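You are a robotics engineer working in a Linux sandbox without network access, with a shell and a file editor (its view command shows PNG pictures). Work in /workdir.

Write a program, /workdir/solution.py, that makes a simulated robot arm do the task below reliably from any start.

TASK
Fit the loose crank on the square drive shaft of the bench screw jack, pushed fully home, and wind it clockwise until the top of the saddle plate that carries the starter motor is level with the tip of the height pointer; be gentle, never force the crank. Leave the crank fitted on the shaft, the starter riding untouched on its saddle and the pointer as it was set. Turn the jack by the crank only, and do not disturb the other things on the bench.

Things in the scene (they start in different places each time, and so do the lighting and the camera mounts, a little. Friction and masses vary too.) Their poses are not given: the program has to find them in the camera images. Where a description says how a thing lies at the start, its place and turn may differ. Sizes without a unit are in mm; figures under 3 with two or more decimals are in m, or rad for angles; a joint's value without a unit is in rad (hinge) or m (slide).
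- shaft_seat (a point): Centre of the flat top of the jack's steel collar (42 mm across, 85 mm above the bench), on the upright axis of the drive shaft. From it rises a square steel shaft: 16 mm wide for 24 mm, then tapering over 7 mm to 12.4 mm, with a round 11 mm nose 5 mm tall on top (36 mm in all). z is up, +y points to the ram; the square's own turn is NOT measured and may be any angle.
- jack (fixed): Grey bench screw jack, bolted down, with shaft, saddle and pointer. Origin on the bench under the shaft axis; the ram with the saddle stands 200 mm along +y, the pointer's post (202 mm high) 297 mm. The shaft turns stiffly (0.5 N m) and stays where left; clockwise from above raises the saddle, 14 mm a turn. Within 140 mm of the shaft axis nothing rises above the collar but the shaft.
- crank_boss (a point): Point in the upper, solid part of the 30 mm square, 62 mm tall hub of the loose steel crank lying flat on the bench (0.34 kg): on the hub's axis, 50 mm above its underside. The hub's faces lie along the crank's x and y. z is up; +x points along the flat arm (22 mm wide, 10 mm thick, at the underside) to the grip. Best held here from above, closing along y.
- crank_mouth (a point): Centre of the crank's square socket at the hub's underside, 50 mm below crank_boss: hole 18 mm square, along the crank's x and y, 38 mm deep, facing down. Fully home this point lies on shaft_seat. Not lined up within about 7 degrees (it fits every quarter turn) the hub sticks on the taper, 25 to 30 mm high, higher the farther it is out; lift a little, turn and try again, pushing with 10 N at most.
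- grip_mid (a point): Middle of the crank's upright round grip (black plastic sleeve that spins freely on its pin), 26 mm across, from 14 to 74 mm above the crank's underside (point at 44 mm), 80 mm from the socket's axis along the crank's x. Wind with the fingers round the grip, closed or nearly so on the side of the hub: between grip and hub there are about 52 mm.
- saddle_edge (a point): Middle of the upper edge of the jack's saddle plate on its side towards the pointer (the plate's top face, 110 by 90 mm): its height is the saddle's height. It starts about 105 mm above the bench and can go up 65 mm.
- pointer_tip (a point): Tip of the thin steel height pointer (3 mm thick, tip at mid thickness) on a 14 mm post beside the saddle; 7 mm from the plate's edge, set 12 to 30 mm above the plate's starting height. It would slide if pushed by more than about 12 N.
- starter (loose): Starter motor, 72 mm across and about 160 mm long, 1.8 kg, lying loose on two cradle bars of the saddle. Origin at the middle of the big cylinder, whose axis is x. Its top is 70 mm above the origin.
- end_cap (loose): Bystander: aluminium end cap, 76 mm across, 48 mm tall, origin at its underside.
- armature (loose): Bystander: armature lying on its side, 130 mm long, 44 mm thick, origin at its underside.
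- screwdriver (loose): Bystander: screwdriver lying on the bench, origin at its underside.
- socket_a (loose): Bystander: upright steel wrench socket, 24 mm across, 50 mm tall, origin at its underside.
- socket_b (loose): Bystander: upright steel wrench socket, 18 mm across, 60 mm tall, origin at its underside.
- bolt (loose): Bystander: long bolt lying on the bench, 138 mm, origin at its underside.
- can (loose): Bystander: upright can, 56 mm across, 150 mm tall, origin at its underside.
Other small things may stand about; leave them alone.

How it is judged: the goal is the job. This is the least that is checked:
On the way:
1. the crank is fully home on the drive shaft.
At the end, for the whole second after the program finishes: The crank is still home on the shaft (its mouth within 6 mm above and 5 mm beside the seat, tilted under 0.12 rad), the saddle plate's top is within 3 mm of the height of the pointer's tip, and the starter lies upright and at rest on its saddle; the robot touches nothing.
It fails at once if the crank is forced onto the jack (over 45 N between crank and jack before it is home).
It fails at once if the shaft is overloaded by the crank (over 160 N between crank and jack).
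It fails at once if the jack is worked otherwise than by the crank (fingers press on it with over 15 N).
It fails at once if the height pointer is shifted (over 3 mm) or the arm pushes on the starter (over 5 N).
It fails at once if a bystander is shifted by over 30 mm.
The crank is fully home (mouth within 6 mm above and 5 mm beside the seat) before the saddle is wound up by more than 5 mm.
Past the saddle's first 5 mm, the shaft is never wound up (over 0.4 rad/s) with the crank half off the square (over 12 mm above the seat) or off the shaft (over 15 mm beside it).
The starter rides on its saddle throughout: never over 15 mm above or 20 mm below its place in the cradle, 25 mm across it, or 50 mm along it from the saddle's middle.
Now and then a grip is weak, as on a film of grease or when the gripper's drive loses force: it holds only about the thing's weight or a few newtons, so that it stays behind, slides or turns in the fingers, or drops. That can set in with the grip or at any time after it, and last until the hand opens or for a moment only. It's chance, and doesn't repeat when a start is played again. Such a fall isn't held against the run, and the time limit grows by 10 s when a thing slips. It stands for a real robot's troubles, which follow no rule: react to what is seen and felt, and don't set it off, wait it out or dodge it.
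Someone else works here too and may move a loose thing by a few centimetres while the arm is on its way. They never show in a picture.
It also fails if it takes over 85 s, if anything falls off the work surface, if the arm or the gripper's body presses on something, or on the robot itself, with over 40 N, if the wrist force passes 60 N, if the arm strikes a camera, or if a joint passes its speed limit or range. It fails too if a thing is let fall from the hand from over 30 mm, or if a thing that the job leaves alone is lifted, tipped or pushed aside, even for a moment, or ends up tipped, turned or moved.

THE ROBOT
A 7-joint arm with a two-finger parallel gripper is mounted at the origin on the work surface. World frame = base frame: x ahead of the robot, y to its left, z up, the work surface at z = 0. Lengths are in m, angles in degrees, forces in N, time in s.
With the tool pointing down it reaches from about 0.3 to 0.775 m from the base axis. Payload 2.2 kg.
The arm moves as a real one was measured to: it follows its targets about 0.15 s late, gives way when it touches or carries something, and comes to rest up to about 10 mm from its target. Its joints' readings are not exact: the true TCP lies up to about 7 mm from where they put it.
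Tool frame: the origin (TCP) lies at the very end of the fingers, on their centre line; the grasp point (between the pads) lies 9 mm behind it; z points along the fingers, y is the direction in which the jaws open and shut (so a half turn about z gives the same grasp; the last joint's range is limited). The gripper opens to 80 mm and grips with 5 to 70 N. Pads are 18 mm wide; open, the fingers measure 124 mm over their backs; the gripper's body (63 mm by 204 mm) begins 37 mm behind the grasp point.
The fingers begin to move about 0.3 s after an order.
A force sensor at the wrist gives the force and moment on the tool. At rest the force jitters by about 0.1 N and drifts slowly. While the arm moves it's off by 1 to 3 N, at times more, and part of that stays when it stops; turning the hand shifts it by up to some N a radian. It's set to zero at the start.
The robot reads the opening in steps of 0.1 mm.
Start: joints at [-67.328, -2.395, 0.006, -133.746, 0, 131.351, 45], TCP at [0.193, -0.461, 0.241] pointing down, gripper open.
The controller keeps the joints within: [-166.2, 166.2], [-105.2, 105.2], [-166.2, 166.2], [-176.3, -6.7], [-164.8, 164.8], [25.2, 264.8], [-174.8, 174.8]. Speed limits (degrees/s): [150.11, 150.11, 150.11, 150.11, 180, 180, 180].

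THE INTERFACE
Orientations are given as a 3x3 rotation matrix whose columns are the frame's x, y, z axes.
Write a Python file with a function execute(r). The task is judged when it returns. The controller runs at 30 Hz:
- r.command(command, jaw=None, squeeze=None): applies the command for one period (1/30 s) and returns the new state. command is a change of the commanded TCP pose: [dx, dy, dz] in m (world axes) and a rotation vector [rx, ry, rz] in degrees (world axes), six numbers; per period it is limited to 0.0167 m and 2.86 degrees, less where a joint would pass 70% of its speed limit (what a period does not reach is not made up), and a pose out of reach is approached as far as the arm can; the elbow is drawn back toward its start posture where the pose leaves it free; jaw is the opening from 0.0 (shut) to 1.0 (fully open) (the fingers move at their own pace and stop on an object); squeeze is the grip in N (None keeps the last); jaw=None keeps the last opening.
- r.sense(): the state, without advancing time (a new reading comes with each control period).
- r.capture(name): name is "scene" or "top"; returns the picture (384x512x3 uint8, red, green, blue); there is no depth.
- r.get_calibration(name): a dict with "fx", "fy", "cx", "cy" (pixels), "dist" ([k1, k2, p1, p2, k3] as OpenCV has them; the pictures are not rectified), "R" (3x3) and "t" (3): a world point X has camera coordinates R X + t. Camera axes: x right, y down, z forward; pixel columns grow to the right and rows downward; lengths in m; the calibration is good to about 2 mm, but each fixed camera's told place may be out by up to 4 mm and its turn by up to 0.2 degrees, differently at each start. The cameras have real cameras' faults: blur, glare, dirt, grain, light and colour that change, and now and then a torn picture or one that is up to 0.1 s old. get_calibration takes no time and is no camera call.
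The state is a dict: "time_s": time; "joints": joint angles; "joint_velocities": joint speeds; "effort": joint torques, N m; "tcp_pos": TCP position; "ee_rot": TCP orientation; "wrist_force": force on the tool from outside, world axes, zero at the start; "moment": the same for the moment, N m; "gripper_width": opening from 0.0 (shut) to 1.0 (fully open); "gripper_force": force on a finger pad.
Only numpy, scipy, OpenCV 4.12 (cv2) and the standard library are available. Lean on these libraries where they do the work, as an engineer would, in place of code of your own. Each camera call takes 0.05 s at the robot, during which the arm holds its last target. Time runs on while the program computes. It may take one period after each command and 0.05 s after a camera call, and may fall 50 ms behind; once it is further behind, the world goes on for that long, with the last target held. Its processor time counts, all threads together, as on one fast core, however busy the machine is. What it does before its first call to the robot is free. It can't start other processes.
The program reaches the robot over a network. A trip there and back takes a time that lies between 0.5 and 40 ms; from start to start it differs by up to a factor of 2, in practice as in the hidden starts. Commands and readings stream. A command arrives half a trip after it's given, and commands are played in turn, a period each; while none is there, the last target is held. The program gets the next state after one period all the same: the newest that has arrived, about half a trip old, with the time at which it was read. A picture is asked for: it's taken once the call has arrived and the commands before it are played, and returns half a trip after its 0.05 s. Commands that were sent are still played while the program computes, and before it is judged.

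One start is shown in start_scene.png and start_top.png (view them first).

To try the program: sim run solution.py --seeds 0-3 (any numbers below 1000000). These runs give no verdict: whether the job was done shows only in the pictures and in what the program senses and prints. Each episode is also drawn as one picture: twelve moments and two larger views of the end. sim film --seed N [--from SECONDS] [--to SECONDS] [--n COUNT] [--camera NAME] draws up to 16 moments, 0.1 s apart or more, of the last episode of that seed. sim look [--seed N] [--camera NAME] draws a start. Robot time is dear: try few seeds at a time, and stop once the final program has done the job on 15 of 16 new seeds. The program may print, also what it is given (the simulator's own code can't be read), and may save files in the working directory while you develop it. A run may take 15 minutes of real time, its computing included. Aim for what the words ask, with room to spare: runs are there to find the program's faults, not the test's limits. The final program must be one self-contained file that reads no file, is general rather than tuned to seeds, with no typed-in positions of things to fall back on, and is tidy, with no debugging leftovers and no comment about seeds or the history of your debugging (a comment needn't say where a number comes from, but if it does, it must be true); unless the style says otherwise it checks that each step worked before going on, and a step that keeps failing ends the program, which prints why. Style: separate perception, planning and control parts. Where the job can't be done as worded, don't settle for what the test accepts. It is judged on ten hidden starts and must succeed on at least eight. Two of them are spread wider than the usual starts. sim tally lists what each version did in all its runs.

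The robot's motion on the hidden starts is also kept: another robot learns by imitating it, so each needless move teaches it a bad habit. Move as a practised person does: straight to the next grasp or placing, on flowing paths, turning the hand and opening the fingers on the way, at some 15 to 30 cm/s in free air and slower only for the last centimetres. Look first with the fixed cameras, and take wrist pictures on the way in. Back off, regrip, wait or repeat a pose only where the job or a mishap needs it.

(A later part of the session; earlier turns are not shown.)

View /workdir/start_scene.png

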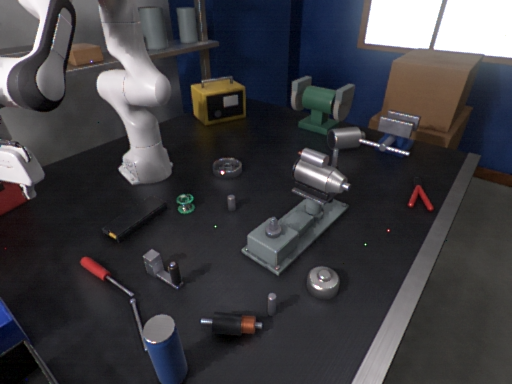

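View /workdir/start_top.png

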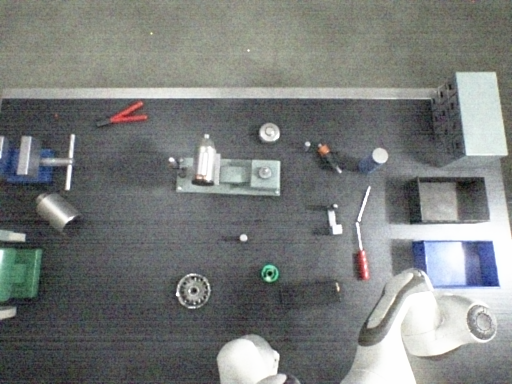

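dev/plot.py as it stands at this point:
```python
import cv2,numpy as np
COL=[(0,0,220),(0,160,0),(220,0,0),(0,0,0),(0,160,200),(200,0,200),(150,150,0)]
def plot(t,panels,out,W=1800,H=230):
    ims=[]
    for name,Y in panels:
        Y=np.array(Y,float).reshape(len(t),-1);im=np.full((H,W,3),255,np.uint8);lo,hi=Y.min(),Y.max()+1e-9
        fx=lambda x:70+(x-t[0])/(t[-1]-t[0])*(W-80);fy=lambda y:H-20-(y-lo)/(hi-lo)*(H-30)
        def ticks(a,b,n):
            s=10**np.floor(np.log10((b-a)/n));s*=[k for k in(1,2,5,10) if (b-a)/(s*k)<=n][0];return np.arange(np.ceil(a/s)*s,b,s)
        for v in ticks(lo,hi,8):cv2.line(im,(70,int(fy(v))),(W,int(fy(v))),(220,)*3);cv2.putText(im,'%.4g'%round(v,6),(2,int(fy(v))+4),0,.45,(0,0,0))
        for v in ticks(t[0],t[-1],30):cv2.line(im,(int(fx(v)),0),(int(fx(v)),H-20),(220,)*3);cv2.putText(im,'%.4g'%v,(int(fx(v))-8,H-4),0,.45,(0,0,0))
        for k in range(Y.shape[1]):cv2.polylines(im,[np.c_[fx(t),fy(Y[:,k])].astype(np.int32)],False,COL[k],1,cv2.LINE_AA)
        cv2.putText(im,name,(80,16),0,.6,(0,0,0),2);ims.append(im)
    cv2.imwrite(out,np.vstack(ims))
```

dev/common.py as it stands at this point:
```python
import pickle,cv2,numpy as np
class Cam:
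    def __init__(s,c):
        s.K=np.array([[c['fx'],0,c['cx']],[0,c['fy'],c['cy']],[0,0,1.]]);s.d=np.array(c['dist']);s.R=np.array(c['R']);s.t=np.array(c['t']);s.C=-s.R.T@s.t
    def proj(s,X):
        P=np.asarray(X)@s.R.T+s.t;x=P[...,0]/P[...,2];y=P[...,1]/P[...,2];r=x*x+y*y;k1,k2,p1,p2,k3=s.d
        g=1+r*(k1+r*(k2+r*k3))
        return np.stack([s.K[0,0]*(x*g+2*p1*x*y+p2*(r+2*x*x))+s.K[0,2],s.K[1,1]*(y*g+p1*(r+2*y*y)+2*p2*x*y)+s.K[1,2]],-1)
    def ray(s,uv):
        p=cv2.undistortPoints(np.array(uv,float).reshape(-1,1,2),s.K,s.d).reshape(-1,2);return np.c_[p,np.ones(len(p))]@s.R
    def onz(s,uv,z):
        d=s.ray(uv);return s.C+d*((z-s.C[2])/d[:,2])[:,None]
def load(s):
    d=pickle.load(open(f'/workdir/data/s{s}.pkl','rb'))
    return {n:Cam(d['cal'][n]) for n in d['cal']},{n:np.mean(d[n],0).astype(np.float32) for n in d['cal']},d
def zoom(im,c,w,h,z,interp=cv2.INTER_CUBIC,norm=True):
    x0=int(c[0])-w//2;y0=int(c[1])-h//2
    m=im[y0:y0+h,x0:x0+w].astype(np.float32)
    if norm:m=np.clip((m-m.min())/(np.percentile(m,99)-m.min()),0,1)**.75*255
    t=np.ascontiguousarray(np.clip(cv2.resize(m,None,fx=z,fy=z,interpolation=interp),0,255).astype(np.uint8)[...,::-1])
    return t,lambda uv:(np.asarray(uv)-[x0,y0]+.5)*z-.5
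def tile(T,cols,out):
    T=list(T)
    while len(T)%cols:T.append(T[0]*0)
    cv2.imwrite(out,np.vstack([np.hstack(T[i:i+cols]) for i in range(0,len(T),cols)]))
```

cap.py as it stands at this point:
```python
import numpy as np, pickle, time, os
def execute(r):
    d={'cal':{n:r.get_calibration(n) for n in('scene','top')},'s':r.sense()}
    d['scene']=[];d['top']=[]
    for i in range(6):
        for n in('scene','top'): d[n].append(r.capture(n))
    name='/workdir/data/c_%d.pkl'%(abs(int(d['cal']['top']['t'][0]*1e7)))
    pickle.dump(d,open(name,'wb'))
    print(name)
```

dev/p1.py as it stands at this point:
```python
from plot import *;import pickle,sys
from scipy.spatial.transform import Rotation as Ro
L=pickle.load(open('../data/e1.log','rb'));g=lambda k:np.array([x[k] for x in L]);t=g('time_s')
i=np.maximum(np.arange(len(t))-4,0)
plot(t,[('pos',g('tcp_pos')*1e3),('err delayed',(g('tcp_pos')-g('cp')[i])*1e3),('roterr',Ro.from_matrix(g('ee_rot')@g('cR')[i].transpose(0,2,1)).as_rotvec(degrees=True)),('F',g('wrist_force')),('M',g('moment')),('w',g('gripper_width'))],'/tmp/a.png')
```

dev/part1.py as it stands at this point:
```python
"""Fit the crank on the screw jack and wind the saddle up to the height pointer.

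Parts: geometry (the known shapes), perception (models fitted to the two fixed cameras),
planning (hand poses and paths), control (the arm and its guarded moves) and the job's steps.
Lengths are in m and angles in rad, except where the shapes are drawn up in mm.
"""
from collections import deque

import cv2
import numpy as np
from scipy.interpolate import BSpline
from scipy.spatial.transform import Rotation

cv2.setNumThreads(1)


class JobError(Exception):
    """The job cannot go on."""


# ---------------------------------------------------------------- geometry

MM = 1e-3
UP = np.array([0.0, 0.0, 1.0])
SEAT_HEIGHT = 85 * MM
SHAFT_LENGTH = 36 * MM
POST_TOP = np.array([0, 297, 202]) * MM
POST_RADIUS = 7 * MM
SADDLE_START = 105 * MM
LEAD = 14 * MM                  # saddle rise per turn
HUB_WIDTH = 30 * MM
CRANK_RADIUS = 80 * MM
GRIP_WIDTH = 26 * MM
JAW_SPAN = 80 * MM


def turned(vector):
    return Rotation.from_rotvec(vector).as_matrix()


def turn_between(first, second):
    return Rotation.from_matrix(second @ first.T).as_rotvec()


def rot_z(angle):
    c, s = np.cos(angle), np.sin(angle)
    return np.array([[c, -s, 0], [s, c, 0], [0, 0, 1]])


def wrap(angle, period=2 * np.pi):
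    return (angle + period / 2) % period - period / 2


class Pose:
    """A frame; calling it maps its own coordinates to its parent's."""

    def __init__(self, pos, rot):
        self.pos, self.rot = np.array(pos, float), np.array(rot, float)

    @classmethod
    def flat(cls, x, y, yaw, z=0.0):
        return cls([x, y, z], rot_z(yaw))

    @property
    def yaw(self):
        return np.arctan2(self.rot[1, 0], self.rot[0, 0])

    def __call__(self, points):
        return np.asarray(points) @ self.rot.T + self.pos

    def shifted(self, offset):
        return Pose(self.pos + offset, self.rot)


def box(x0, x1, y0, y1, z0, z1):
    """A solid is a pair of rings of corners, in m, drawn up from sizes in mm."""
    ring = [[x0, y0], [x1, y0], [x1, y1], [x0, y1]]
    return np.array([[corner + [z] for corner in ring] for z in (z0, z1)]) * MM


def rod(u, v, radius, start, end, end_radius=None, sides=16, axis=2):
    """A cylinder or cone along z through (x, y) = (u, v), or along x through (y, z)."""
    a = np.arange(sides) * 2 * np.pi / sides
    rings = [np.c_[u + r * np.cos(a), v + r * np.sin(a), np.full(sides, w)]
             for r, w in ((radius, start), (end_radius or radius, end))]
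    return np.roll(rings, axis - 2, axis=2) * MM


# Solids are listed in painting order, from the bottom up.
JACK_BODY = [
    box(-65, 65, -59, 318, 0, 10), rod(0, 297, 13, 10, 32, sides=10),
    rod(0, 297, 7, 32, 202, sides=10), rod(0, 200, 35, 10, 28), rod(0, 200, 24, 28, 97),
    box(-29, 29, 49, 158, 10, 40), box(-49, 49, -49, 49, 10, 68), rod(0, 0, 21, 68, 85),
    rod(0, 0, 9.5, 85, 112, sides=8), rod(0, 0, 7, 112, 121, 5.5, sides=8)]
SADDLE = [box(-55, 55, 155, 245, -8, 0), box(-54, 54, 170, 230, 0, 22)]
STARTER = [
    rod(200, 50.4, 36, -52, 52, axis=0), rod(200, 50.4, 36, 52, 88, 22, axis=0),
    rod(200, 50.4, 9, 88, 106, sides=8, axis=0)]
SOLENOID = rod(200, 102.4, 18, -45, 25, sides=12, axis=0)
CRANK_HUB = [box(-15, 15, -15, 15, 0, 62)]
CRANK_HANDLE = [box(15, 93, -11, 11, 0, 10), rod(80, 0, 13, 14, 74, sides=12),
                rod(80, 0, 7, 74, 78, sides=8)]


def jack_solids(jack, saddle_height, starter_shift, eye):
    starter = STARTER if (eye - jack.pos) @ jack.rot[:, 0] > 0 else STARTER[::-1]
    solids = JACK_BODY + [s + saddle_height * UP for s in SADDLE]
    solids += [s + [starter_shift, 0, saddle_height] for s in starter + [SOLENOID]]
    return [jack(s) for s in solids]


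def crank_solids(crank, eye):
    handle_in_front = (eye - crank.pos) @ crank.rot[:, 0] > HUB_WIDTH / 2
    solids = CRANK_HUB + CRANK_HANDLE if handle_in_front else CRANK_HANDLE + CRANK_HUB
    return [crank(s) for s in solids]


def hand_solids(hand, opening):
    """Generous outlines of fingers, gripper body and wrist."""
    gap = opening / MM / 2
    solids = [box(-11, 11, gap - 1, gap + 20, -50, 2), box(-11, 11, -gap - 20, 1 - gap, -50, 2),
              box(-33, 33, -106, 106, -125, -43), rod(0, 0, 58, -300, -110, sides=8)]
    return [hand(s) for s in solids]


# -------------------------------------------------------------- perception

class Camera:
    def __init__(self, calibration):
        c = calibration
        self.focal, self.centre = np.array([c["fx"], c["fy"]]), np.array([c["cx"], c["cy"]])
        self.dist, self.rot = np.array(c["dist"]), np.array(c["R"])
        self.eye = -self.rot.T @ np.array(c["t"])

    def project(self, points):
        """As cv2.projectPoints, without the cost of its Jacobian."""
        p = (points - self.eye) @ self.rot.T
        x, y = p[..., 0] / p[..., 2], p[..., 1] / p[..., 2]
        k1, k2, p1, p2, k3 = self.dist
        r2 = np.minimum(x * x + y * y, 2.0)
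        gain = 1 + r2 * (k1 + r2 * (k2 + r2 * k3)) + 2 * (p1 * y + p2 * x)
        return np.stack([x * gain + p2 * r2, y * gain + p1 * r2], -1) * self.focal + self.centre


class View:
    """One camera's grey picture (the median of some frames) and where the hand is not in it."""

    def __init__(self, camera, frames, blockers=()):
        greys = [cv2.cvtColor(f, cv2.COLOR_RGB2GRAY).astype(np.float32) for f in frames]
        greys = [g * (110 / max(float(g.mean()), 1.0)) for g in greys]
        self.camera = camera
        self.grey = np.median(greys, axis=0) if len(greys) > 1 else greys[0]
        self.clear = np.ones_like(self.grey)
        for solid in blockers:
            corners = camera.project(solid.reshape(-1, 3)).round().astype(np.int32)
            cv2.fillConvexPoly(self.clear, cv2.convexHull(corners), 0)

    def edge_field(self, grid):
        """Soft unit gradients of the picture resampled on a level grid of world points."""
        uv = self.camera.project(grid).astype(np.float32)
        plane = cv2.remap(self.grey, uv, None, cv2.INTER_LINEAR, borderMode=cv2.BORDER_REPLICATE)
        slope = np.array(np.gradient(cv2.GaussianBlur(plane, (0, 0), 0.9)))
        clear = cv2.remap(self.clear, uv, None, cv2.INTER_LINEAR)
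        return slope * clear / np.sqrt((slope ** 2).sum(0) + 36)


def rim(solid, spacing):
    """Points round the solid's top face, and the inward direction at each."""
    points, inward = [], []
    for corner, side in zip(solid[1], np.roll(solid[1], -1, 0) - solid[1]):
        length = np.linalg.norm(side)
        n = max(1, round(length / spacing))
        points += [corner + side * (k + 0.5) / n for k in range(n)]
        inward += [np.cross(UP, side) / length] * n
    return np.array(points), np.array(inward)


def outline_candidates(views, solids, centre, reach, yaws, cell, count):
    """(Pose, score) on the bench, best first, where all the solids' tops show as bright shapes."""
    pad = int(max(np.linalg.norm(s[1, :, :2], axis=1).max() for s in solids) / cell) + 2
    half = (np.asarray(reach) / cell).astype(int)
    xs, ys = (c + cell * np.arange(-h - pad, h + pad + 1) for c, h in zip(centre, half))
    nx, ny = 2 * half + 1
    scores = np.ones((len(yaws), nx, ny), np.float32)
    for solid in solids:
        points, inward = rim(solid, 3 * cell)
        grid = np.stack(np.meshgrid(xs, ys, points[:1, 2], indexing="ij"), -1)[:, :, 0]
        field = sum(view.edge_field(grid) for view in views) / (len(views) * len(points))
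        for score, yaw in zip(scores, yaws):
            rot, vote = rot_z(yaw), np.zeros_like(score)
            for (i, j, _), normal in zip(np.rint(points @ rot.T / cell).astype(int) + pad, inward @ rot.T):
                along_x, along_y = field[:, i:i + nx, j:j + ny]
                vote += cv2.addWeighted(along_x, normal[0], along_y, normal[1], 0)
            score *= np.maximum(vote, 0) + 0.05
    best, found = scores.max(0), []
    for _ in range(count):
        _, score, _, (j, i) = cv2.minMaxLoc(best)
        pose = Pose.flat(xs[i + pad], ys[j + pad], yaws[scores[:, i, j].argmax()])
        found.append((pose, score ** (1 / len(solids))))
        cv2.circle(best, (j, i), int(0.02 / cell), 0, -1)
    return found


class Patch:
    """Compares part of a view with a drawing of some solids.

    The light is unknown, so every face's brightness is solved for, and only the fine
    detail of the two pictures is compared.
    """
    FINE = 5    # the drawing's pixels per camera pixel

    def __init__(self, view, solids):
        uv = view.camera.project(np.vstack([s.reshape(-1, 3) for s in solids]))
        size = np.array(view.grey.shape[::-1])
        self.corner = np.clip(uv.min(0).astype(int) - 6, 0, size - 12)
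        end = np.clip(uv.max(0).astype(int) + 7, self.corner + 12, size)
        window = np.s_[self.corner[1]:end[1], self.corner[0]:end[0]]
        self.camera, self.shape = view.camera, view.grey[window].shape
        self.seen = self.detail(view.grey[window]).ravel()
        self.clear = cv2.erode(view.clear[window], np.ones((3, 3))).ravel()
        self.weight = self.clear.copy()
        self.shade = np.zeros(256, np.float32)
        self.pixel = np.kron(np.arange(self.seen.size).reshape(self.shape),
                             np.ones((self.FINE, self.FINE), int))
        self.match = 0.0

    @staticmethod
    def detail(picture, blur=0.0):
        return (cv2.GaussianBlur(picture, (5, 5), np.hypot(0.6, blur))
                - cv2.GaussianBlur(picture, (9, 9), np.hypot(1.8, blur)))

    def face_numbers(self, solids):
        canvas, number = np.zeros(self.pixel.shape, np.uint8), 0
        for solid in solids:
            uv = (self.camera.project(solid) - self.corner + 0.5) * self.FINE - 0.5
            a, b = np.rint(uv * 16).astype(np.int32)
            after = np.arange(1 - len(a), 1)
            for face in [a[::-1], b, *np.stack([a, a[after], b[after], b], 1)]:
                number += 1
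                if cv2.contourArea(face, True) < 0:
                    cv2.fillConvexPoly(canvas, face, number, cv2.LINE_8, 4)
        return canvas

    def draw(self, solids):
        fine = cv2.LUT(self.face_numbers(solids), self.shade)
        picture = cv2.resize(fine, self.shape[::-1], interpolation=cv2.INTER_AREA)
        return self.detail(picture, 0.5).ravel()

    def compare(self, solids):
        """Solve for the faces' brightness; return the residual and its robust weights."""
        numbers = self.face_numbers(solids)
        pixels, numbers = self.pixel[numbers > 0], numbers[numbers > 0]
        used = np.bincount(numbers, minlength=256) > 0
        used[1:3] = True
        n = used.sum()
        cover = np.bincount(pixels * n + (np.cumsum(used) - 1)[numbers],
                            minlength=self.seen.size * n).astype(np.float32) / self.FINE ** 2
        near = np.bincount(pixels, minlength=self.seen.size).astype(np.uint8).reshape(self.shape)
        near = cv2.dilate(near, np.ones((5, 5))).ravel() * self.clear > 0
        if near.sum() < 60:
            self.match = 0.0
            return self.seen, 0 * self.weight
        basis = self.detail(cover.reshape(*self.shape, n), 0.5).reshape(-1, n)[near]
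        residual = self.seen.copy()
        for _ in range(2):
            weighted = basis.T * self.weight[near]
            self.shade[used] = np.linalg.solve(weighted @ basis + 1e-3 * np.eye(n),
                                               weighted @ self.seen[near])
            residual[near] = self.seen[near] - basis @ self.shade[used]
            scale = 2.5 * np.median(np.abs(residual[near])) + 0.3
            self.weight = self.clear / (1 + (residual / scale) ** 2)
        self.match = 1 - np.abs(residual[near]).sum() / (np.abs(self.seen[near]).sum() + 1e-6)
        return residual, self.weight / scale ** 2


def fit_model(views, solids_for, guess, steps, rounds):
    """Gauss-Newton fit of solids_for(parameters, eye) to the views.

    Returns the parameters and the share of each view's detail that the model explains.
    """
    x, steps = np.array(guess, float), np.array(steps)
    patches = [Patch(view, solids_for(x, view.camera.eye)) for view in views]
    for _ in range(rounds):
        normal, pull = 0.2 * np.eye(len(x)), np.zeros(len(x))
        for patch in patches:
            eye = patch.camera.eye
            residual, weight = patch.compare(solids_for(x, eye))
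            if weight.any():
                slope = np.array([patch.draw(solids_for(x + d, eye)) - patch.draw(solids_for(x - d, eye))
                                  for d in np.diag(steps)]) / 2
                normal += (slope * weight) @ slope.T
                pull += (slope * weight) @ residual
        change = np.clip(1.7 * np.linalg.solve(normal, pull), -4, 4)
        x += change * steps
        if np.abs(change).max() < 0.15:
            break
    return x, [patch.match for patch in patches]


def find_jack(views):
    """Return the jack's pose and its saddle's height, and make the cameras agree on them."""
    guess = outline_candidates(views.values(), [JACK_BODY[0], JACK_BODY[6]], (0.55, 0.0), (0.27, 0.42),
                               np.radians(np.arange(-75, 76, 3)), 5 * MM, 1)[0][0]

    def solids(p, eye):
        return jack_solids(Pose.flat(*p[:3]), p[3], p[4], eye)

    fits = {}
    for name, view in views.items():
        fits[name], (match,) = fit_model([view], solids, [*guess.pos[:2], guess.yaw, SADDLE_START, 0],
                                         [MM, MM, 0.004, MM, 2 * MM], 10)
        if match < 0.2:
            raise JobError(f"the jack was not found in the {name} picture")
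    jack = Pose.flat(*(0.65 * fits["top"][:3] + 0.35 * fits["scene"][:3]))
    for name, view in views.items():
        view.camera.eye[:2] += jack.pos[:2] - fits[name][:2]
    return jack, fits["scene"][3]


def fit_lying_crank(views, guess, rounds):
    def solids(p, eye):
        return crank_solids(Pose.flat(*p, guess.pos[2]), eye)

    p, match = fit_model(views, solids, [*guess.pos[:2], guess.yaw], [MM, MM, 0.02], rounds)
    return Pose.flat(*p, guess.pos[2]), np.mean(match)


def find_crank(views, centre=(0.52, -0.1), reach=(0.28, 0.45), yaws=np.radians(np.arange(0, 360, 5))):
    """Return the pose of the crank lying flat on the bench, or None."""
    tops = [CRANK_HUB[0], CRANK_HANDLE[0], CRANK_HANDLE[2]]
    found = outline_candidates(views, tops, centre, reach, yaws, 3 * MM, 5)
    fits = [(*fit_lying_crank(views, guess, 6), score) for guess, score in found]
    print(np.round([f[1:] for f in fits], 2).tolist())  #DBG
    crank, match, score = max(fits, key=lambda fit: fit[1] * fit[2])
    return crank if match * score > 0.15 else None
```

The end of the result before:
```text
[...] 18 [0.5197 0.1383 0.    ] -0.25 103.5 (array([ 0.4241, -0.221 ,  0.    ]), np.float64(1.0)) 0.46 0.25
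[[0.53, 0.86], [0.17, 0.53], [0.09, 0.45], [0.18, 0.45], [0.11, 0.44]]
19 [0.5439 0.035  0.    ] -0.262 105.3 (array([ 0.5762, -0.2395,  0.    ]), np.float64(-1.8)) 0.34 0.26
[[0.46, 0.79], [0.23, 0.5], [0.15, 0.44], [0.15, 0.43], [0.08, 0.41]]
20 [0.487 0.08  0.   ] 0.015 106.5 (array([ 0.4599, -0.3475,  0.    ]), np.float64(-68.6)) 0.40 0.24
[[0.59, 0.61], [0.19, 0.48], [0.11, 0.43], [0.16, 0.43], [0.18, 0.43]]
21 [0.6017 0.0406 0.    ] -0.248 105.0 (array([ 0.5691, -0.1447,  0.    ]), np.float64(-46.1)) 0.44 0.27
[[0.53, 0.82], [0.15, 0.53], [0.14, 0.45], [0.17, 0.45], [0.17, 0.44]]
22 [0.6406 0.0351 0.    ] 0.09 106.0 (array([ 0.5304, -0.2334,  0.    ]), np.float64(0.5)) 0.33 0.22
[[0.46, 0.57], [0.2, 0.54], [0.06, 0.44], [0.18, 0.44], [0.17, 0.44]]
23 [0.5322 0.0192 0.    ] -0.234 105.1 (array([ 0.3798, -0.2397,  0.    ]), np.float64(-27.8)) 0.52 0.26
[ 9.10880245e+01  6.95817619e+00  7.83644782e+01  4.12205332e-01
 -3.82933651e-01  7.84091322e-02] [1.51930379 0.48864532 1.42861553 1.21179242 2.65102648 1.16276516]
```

```bash
cd /workdir/dev; sed -i 's/box(15, 93, -11/box(15, 91, -11/' part1.py; cat >> part1.py <<'E'


def fit_held_crank(view, expected):
    """Return the crank's pose near where the hand should hold it, its droop and the match."""
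    def pose(p):
        return Pose(expected.pos + [p[0], p[1], 0], expected.rot @ rot_z(p[2]) @ turned([0, p[3], 0]))

    def solids(p, eye):
        return crank_solids(pose(p), eye)

    patch = Patch(view, crank_solids(expected, view.camera.eye))

    def match_at(p):
        patch.weight = patch.clear
        patch.compare(solids(p, view.camera.eye))
        return patch.match

    offsets = np.arange(-12, 13, 4) * MM
    guess = max(([x, y, 0, 0] for x in offsets for y in offsets if np.hypot(x, y) < 13 * MM), key=match_at)
    p, (match,) = fit_model([view], lambda q, eye: solids([*q, 0, 0], eye), guess[:2], [MM, MM], 6)
    print('held', p.round(4), match, fit_model([view], solids, [*p, 0, 0], [MM, MM, .02, .02], 4))  #DBG
    return pose([*p, 0, 0]), match
E
cat > part2.py <<'E'


# ---------------------------------------------------------------- planning

PERIOD = 1 / 30
HUB_HOLD = 39 * MM              # fingertips above the crank's underside
GRIP_HOLD = 42 * MM
PAD_HALF_WIDTH = 9 * MM
FINGERTIP_THICKNESS = 8 * MM


def pointing_down(yaw, lean=0.0):
    """The hand's rotation, with its fingers leaning from straight down towards `yaw`."""
    return rot_z(yaw) @ turned([0, -lean, 0]) @ np.diag([1.0, -1, -1])


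def sweep(start, via, end, speed=0.25, end_speed=0.0, turn=(0.0, 0.85)):
    """Hand poses, one a period, on a smooth curve drawn towards the `via` points.

    The hand turns during the share `turn` of the way.
    """
    points = np.array([start.pos, *via, end.pos])
    degree = min(2, len(points) - 1)
    knots = np.r_[np.zeros(degree), np.linspace(0, 1, len(points) - degree + 1), np.ones(degree)]
    curve = BSpline(knots, points, degree)(np.linspace(0, 1, 201))
    gaps = np.linalg.norm(np.diff(curve, axis=0), axis=1) + 1e-6
    way = np.r_[0, np.cumsum(gaps)]
    share = np.clip((way / way[-1] - turn[0]) / (turn[1] - turn[0]), 0, 1)
    share = share ** 2 * (3 - 2 * share)
    rotation = turn_between(start.rot, end.rot)
    middle = way[:-1] + gaps / 2
    pace = np.minimum(speed, np.sqrt(np.minimum(1.2 * middle, end_speed ** 2 + 0.5 * (way[-1] - middle))))
    times = np.r_[0, np.cumsum(np.maximum(gaps / pace, np.diff(share) * np.linalg.norm(rotation) / 1.1))]
    ticks = np.linspace(0, times[-1], int(times[-1] / PERIOD) + 2)[1:]
    samples = np.array([np.interp(ticks, times, column) for column in [*curve.T, share]]).T
    return [Pose(s[:3], rot @ start.rot) for s, rot in zip(samples, turned(np.outer(samples[:, 3], rotation)))]


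def hub_grasp(crank, hand_yaw):
    """The hand's pose on the hub, by the shorter turn that the last joint can spare."""
    yaw = hand_yaw + wrap(crank.yaw - hand_yaw, np.pi)
    return Pose(crank(HUB_HOLD * UP), pointing_down(yaw))


def winding_angles(start, end, speed=0.16, ramp=0.6):
    """Crank angles, one a period, easing in and out."""
    steps = max(1, round(abs(end - start) * CRANK_RADIUS / speed / PERIOD))
    pace = np.convolve(np.ones(steps), np.hanning(round(ramp / PERIOD) + 2)[1:-1])
    return start + (end - start) * np.cumsum(pace) / pace.sum()


# ----------------------------------------------------------------- control

ALL_AXES = np.ones(6)
NOT_HEIGHT = np.array([1, 1, 0, 1, 1, 1])
TURNS_ONLY = np.array([0, 0, 0, 1, 1, 1])


class Arm:
    """Follows a goal pose; an integrating trim takes out the arm's friction and sag."""
    LAG = 0.19
    TRIM_RATE = 2.8

    def __init__(self, robot):
        self.robot = robot
        self.loads = deque(maxlen=12)
        self.read(robot.sense())
        self.goal = self.sent = self.pose
        self.trim = np.zeros(6)
        self.history = deque([(self.time, self.goal)], maxlen=10)
        self.zero = np.zeros(6)
        self.jaw = self.squeeze = None

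    def read(self, state):
        self.time = state["time_s"]
        self.pose = Pose(state["tcp_pos"], state["ee_rot"])
        self.opening = state["gripper_width"] * JAW_SPAN
        self.pinch = state["gripper_force"]
        self.loads.append(np.r_[state["wrist_force"], state["moment"]])

    def load(self, periods=1):
        """Force and moment since the last tare, averaged over the last periods."""
        return np.mean(list(self.loads)[-periods:], axis=0) - self.zero

    def tare(self, periods=6):
        self.zero = self.zero + self.load(periods)

    def set_jaws(self, opening, squeeze=None):
        self.jaw, self.squeeze = opening / JAW_SPAN, squeeze

    def error(self):
        """How far the hand is from where the goals given so far should have brought it."""
        times = [t for t, _ in self.history]
        place = np.interp(self.time - self.LAG, times, range(len(times)))
        before, after = self.history[int(place)][1], self.history[int(np.ceil(place))][1]
        errors = [np.r_[g.pos - self.pose.pos, turn_between(self.pose.rot, g.rot)] for g in (before, after)]
        return errors[0] + place % 1 * (errors[1] - errors[0])

    def step(self, goal=None, trimmed=ALL_AXES):
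        state = self.robot.sense()
        if state["time_s"] > self.time:
            self.history.append((state["time_s"], self.goal))
            self.read(state)
        self.goal = goal or self.goal
        limit = np.repeat([0.025, 0.1], 3)
        error = np.clip(self.error(), -limit / 4, limit / 4)
        self.trim = np.clip(self.trim + self.TRIM_RATE * PERIOD * trimmed * error, -limit, limit)
        shift = self.goal.pos + self.trim[:3] - self.sent.pos
        turn = turn_between(self.sent.rot, turned(self.trim[3:]) @ self.goal.rot)
        shift /= max(1.0, np.linalg.norm(shift) / 0.015)
        turn /= max(1.0, np.linalg.norm(turn) / 0.048)
        self.sent = Pose(self.sent.pos + shift, turned(turn) @ self.sent.rot)
        self.history.append((self.time + PERIOD, self.goal))
        self.read(self.robot.command(np.r_[shift, np.degrees(turn)], self.jaw, self.squeeze))

    def follow(self, path, check=None):
        for pose in path:
            self.step(pose)
            if check:
                check()

    def settle(self, tolerance=1.5 * MM, longest=0.8):
        for _ in range(round(longest / PERIOD)):
            if np.linalg.norm(self.goal.pos - self.pose.pos) < tolerance:
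                break
            self.step()

    def yield_sideways(self, gain=2.5 * MM):
        """The level shift for one period that gives way to the force felt."""
        force = self.load(2)[:3] * [1, 1, 0]
        size = np.linalg.norm(force)
        return force / max(size, 1e-6) * np.clip(size - 0.7, 0, 8) * gain * PERIOD

    def close_on(self, width, squeeze):
        """Close the fingers, giving way sideways; True if they hold something that wide."""
        self.set_jaws(0.0, squeeze)
        recent = deque(maxlen=4)
        for tick in range(60):
            self.step(self.goal.shifted(self.yield_sideways()))
            recent.append(self.opening)
            if tick > 14 and np.ptp(recent) < 0.25 * MM:
                break
        return abs(self.opening - width) < 3 * MM

    def open_to(self, opening):
        """Order the fingers open and wait only until they have let go."""
        enough = min(self.opening + 8 * MM, opening - MM)
        self.set_jaws(opening)
        for _ in range(40):
            if self.opening > enough:
                break
            self.step(trimmed=TURNS_ONLY)

    def feel(self, direction, distance, speed=10 * MM, threshold=1.8):
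        """Creep along until something pushes back; True if it did."""
        for _ in range(round(distance / speed / PERIOD)):
            self.step(self.goal.shifted(direction * speed * PERIOD))
            if -self.load()[:3] @ direction > threshold and -self.load(2)[:3] @ direction > threshold * 0.7:
                return True
        return False


# --------------------------------------------------------------------- job

class Slipped(Exception):
    """The crank is no longer held as it was taken."""


class Job:
    def __init__(self, robot):
        self.robot = robot
        self.cameras = {name: Camera(robot.get_calibration(name)) for name in ("scene", "top")}
        self.arm = Arm(robot)

    def look(self, name, frames=1):
        pictures = [self.robot.capture(name) for _ in range(frames)]
        state = self.robot.sense()
        hand = hand_solids(Pose(state["tcp_pos"], state["ee_rot"]), self.arm.opening)
        return View(self.cameras[name], pictures, hand)

    def survey(self):
        views = {name: self.look(name, 3) for name in self.cameras}
        self.jack, self.saddle = find_jack(views)
        return find_crank(list(views.values()))

    def pick(self, crank):
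        arm = self.arm
        grasp = hub_grasp(crank, 0.0)
        arm.set_jaws(60 * MM)
        arm.follow(sweep(arm.goal, [grasp.pos + 0.17 * UP, grasp.pos + 0.06 * UP], grasp))
        arm.settle()
        arm.tare()
        ok = arm.close_on(HUB_WIDTH, 60)
        self.hold_height = arm.pose.pos[2] - crank.pos[2]
        print('pick', ok, arm.opening, arm.pose.pos - grasp.pos, arm.time)

    def carry(self, crank):
        arm = self.arm
        hover = Pose(self.jack.pos + (SEAT_HEIGHT + SHAFT_LENGTH + 8 * MM + self.hold_height) * UP, pointing_down(np.radians(0)))
        level = hover.pos[2] + 0.015
        arm.follow(sweep(arm.goal, [[*arm.goal.pos[:2], level * 0.6], [*arm.goal.pos[:2], level], [*hover.pos[:2], level]], hover, turn=(0.2, 0.9)))
        arm.settle()
        view = self.look("scene", 2)
        arm.step()
        expected = Pose(arm.pose([0, 0, self.hold_height]), arm.pose.rot @ np.diag([1, -1, -1]))
        seen, match = fit_held_crank(view, expected)
        return (self.jack.pos - seen.pos + expected.pos) * [1, 1, 0]

    def mouth_height(self):
        return self.arm.pose.pos[2] - self.hold_height - SEAT_HEIGHT

    def seat(self, axis):
        arm = self.arm
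        start = Pose(axis + (SEAT_HEIGHT + SHAFT_LENGTH + 3 * MM + self.hold_height) * UP, arm.goal.rot)
        arm.tare(4)
        arm.follow(sweep(arm.goal, [], start, 0.03, 0.012))
        arm.settle(1 * MM, .6)
        arm.tare()
        turned_by, touching = 0.0, 0
        for tick in range(400):
            push = arm.load(2)[2]
            height = self.mouth_height()
            touching = touching + 1 if push > 2.5 else 0
            if height < 4 * MM and touching > 4:
                break
            speed = 30 * MM if 8 * MM < height < 21 * MM else 12 * MM
            shift = arm.yield_sideways() - UP * np.clip(speed * (1 - push / 5.5), -8 * MM, speed) * PERIOD
            turn = -np.radians(25) * PERIOD if push > 1.5 and height > 22 * MM else 0.0
            turned_by += turn
            if turned_by < -2:
                raise JobError('no fit')
            arm.step(Pose(arm.goal.pos + shift, rot_z(turn) @ arm.goal.rot), np.array([0, 0, 0, 1, 1, 0]))
        print('seated', self.mouth_height(), np.degrees(turned_by), arm.pose.pos - axis, arm.pose.pos - self.jack.pos, arm.time)

    def run(self):
        crank = self.survey()
        self.pick(crank)
        self.seat(self.carry(crank))
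        self.arm.open_to(0.08)
        self.arm.follow(sweep(self.arm.goal, [], self.arm.goal.shifted(0.06 * UP)))


def execute(r):
    try:
        Job(r).run()
    except JobError as error:
        print(f"Stopped: {error}")
E
cat > wrap.py <<'E'


import pickle as _pk
_exec, _step = execute, Arm.step
_LOG, _PICS = [], []
def _logged(self, *a, **k):
    _step(self, *a, **k)
    _LOG.append(dict(self.robot.sense(), gp=self.goal.pos, gR=self.goal.rot, trim=self.trim, zero=self.zero))
Arm.step = _logged
class _R:
    def __init__(s, r): s.r = r; s.command, s.sense, s.get_calibration = r.command, r.sense, r.get_calibration
    def capture(s, n):
        im = s.r.capture(n); _PICS.append((n, im, s.r.sense())); return im
def execute(r):
    _LOG.clear(); _PICS.clear()
    try: _exec(_R(r))
    finally:
        cal = {n: r.get_calibration(n) for n in ('scene', 'top')}
        f = '/workdir/data/c_%d.pkl' % abs(int(cal['top']['t'][0] * 1e7))
        _pk.dump(dict(cal=cal, log=_LOG, pics=_PICS), open(f, 'wb')); print(f)
E
cat > go.sh <<'E'
cd /workdir/dev; cat ${SRC:-part1.py part2.py} $2 wrap.py > ../try.py; cd ..
sim run try.py --seeds $1 | awk '/^seed.*:.*ran|^seed [0-9]+:/{s=$2; sub(":","",s)} /pkl$/{system("mv " $1 " /workdir/data/r" s ".pkl");next} {print}' | tee -a dev/runs.txt
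E
cat > pl.py <<'E'
from plot import *;import pickle,sys
from scipy.spatial.transform import Rotation as Ro
L=pickle.load(open(f'/workdir/data/r{sys.argv[1]}.pkl','rb'))['log'];a,b=map(float,sys.argv[2:4]);L=[x for x in L if a<=x['time_s']<=b]
g=lambda k:np.array([x[k] for x in L]);t=g('time_s');i=np.maximum(np.arange(len(t))-5,0);R=g('ee_rot')
F=g('wrist_force')-g('zero')[:,:3];M=g('moment')-g('zero')[:,3:];Mm=M-np.cross(R[:,:,2]*.258,F);P=g('tcp_pos')*1e3
plot(t,[('xy',P[:,:2]-np.median(P[:,:2],0)),('z',P[:,2]),('err',P-g('gp')[i]*1e3),('tilt err',Ro.from_matrix(R@g('gR')[i].transpose(0,2,1)).as_rotvec(degrees=True)),('yaw',np.degrees(np.arctan2(R[:,1,0],R[:,0,0]))),('F',F),('c*Fz (x,y), Mz',np.c_[-Mm[:,1],Mm[:,0],Mm[:,2]]),('w,pinch',np.c_[g('gripper_width')*80,g('gripper_force')])],sys.argv[4] if len(sys.argv)>4 else '/tmp/a.png',W=1500,H=160)
E
bash go.sh 0-3
```

```text
seed 0: ran (18.45 s, 0.93 s of it while the program computed)
  peaks (forces smoothed over 0.04 s; joint_speed as a share of its limit): {'wrist_N': 9.4, 'joint_speed': 0.29}
  printed:
    [[0.43, 0.65], [0.18, 0.51], [0.15, 0.47], [0.18, 0.46], [0.11, 0.46]]
    pick True 0.02981366459627329 [-9.58102495e-05 -8.33691299e-04 -1.24382155e-03] 5.2833
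    held [0.0025 0.0047] 0.42269582 (array([0.00216211, 0.00416906, 0.01173236, 0.00232413]), [np.float32(0.43099916)])
    seated 0.0006579942588684912 -109.16666666666677 [0.00641362 0.00234223 0.12341417] [ 0.00390217 -0.00235754  0.12341417] 15.825
seed 1: ran (16.54 s, 0.82 s of it while the program computed)
  peaks (forces smoothed over 0.04 s; joint_speed as a share of its limit): {'wrist_N': 5.15, 'joint_speed': 0.45}
  printed:
    [[0.59, 0.85], [0.27, 0.41], [0.15, 0.41], [0.18, 0.4], [0.19, 0.37]]
    pick True 0.02981366459627329 [ 0.00148096 -0.00256933 -0.00106618] 6.1
    held [-0.0035 -0.0044] 0.21636254 (array([-0.00708633, -0.00027142,  0.00352515,  0.02854552]), [np.float32(0.22334528)])
    Stopped: no fit
seed 2: ran (16.55 s, 0.86 s of it while the program computed)
  peaks (forces smoothed over 0.04 s; joint_speed as a share of its limit): {'wrist_N': 5.59, 'joint_speed': 0.29}; upsets: ['crank was moved 19 mm at 3.0 s']
  printed:
    [[0.54, 0.87], [0.19, 0.53], [0.18, 0.52], [0.06, 0.49], [0.23, 0.48]]
    pick False 0.03309316770186335 [ 0.00086662 -0.00138676 -0.00027641] 5.65
    held [0.0076 0.0014] 0.18632042 (array([ 0.00239587,  0.00874463, -0.04668088,  0.0755572 ]), [np.float32(0.30590796)])
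    Stopped: no fit
seed 3: ran (16.15 s, 0.75 s of it while the program computed)
  peaks (forces smoothed over 0.04 s; joint_speed as a share of its limit): {'wrist_N': 6.88, 'joint_speed': 0.3}; upsets: ['crank was moved 25 mm at 2.1 s']
  printed:
    [[0.6, 0.79], [0.13, 0.49], [0.16, 0.48], [0.2, 0.47], [0.13, 0.45]]
    pick True 0.030409937888198756 [ 0.00296549  0.00309906 -0.00056684] 5.4
    held [-0.0157  0.0058] 0.24213302 (array([-0.01619972,  0.00564726,  0.00387919, -0.00197784]), [np.float32(0.24715644)])
    Stopped: no fit
seed 0 drawn, picture: /workdir/pics/film_32_0.png
seed 1 drawn, picture: /workdir/pics/film_32_1.png
seed 2 drawn, picture: /workdir/pics/film_32_2.png
seed 3 drawn, picture: /workdir/pics/film_32_3.png
4 run
```

```bash
cd /workdir/dev; python3 pl.py 0 8.3 17 /tmp/a.png; python3 pl.py 1 0 17 /tmp/b.png; cat > hv.py <<'E'
from common import *;import sys
T=[]
for s in sys.argv[1:]:
    d=pickle.load(open(f'../data/r{s}.pkl','rb'));n,im,st=d['pics'][-1];T.append(zoom(im,Cam(d['cal'][n]).proj(st['tcp_pos']),90,90,5)[0])
tile(T,4,'/tmp/c.png')
E
python3 hv.py 0 1 2 3
```

View /tmp/a.png

View /tmp/b.png

View /tmp/c.png

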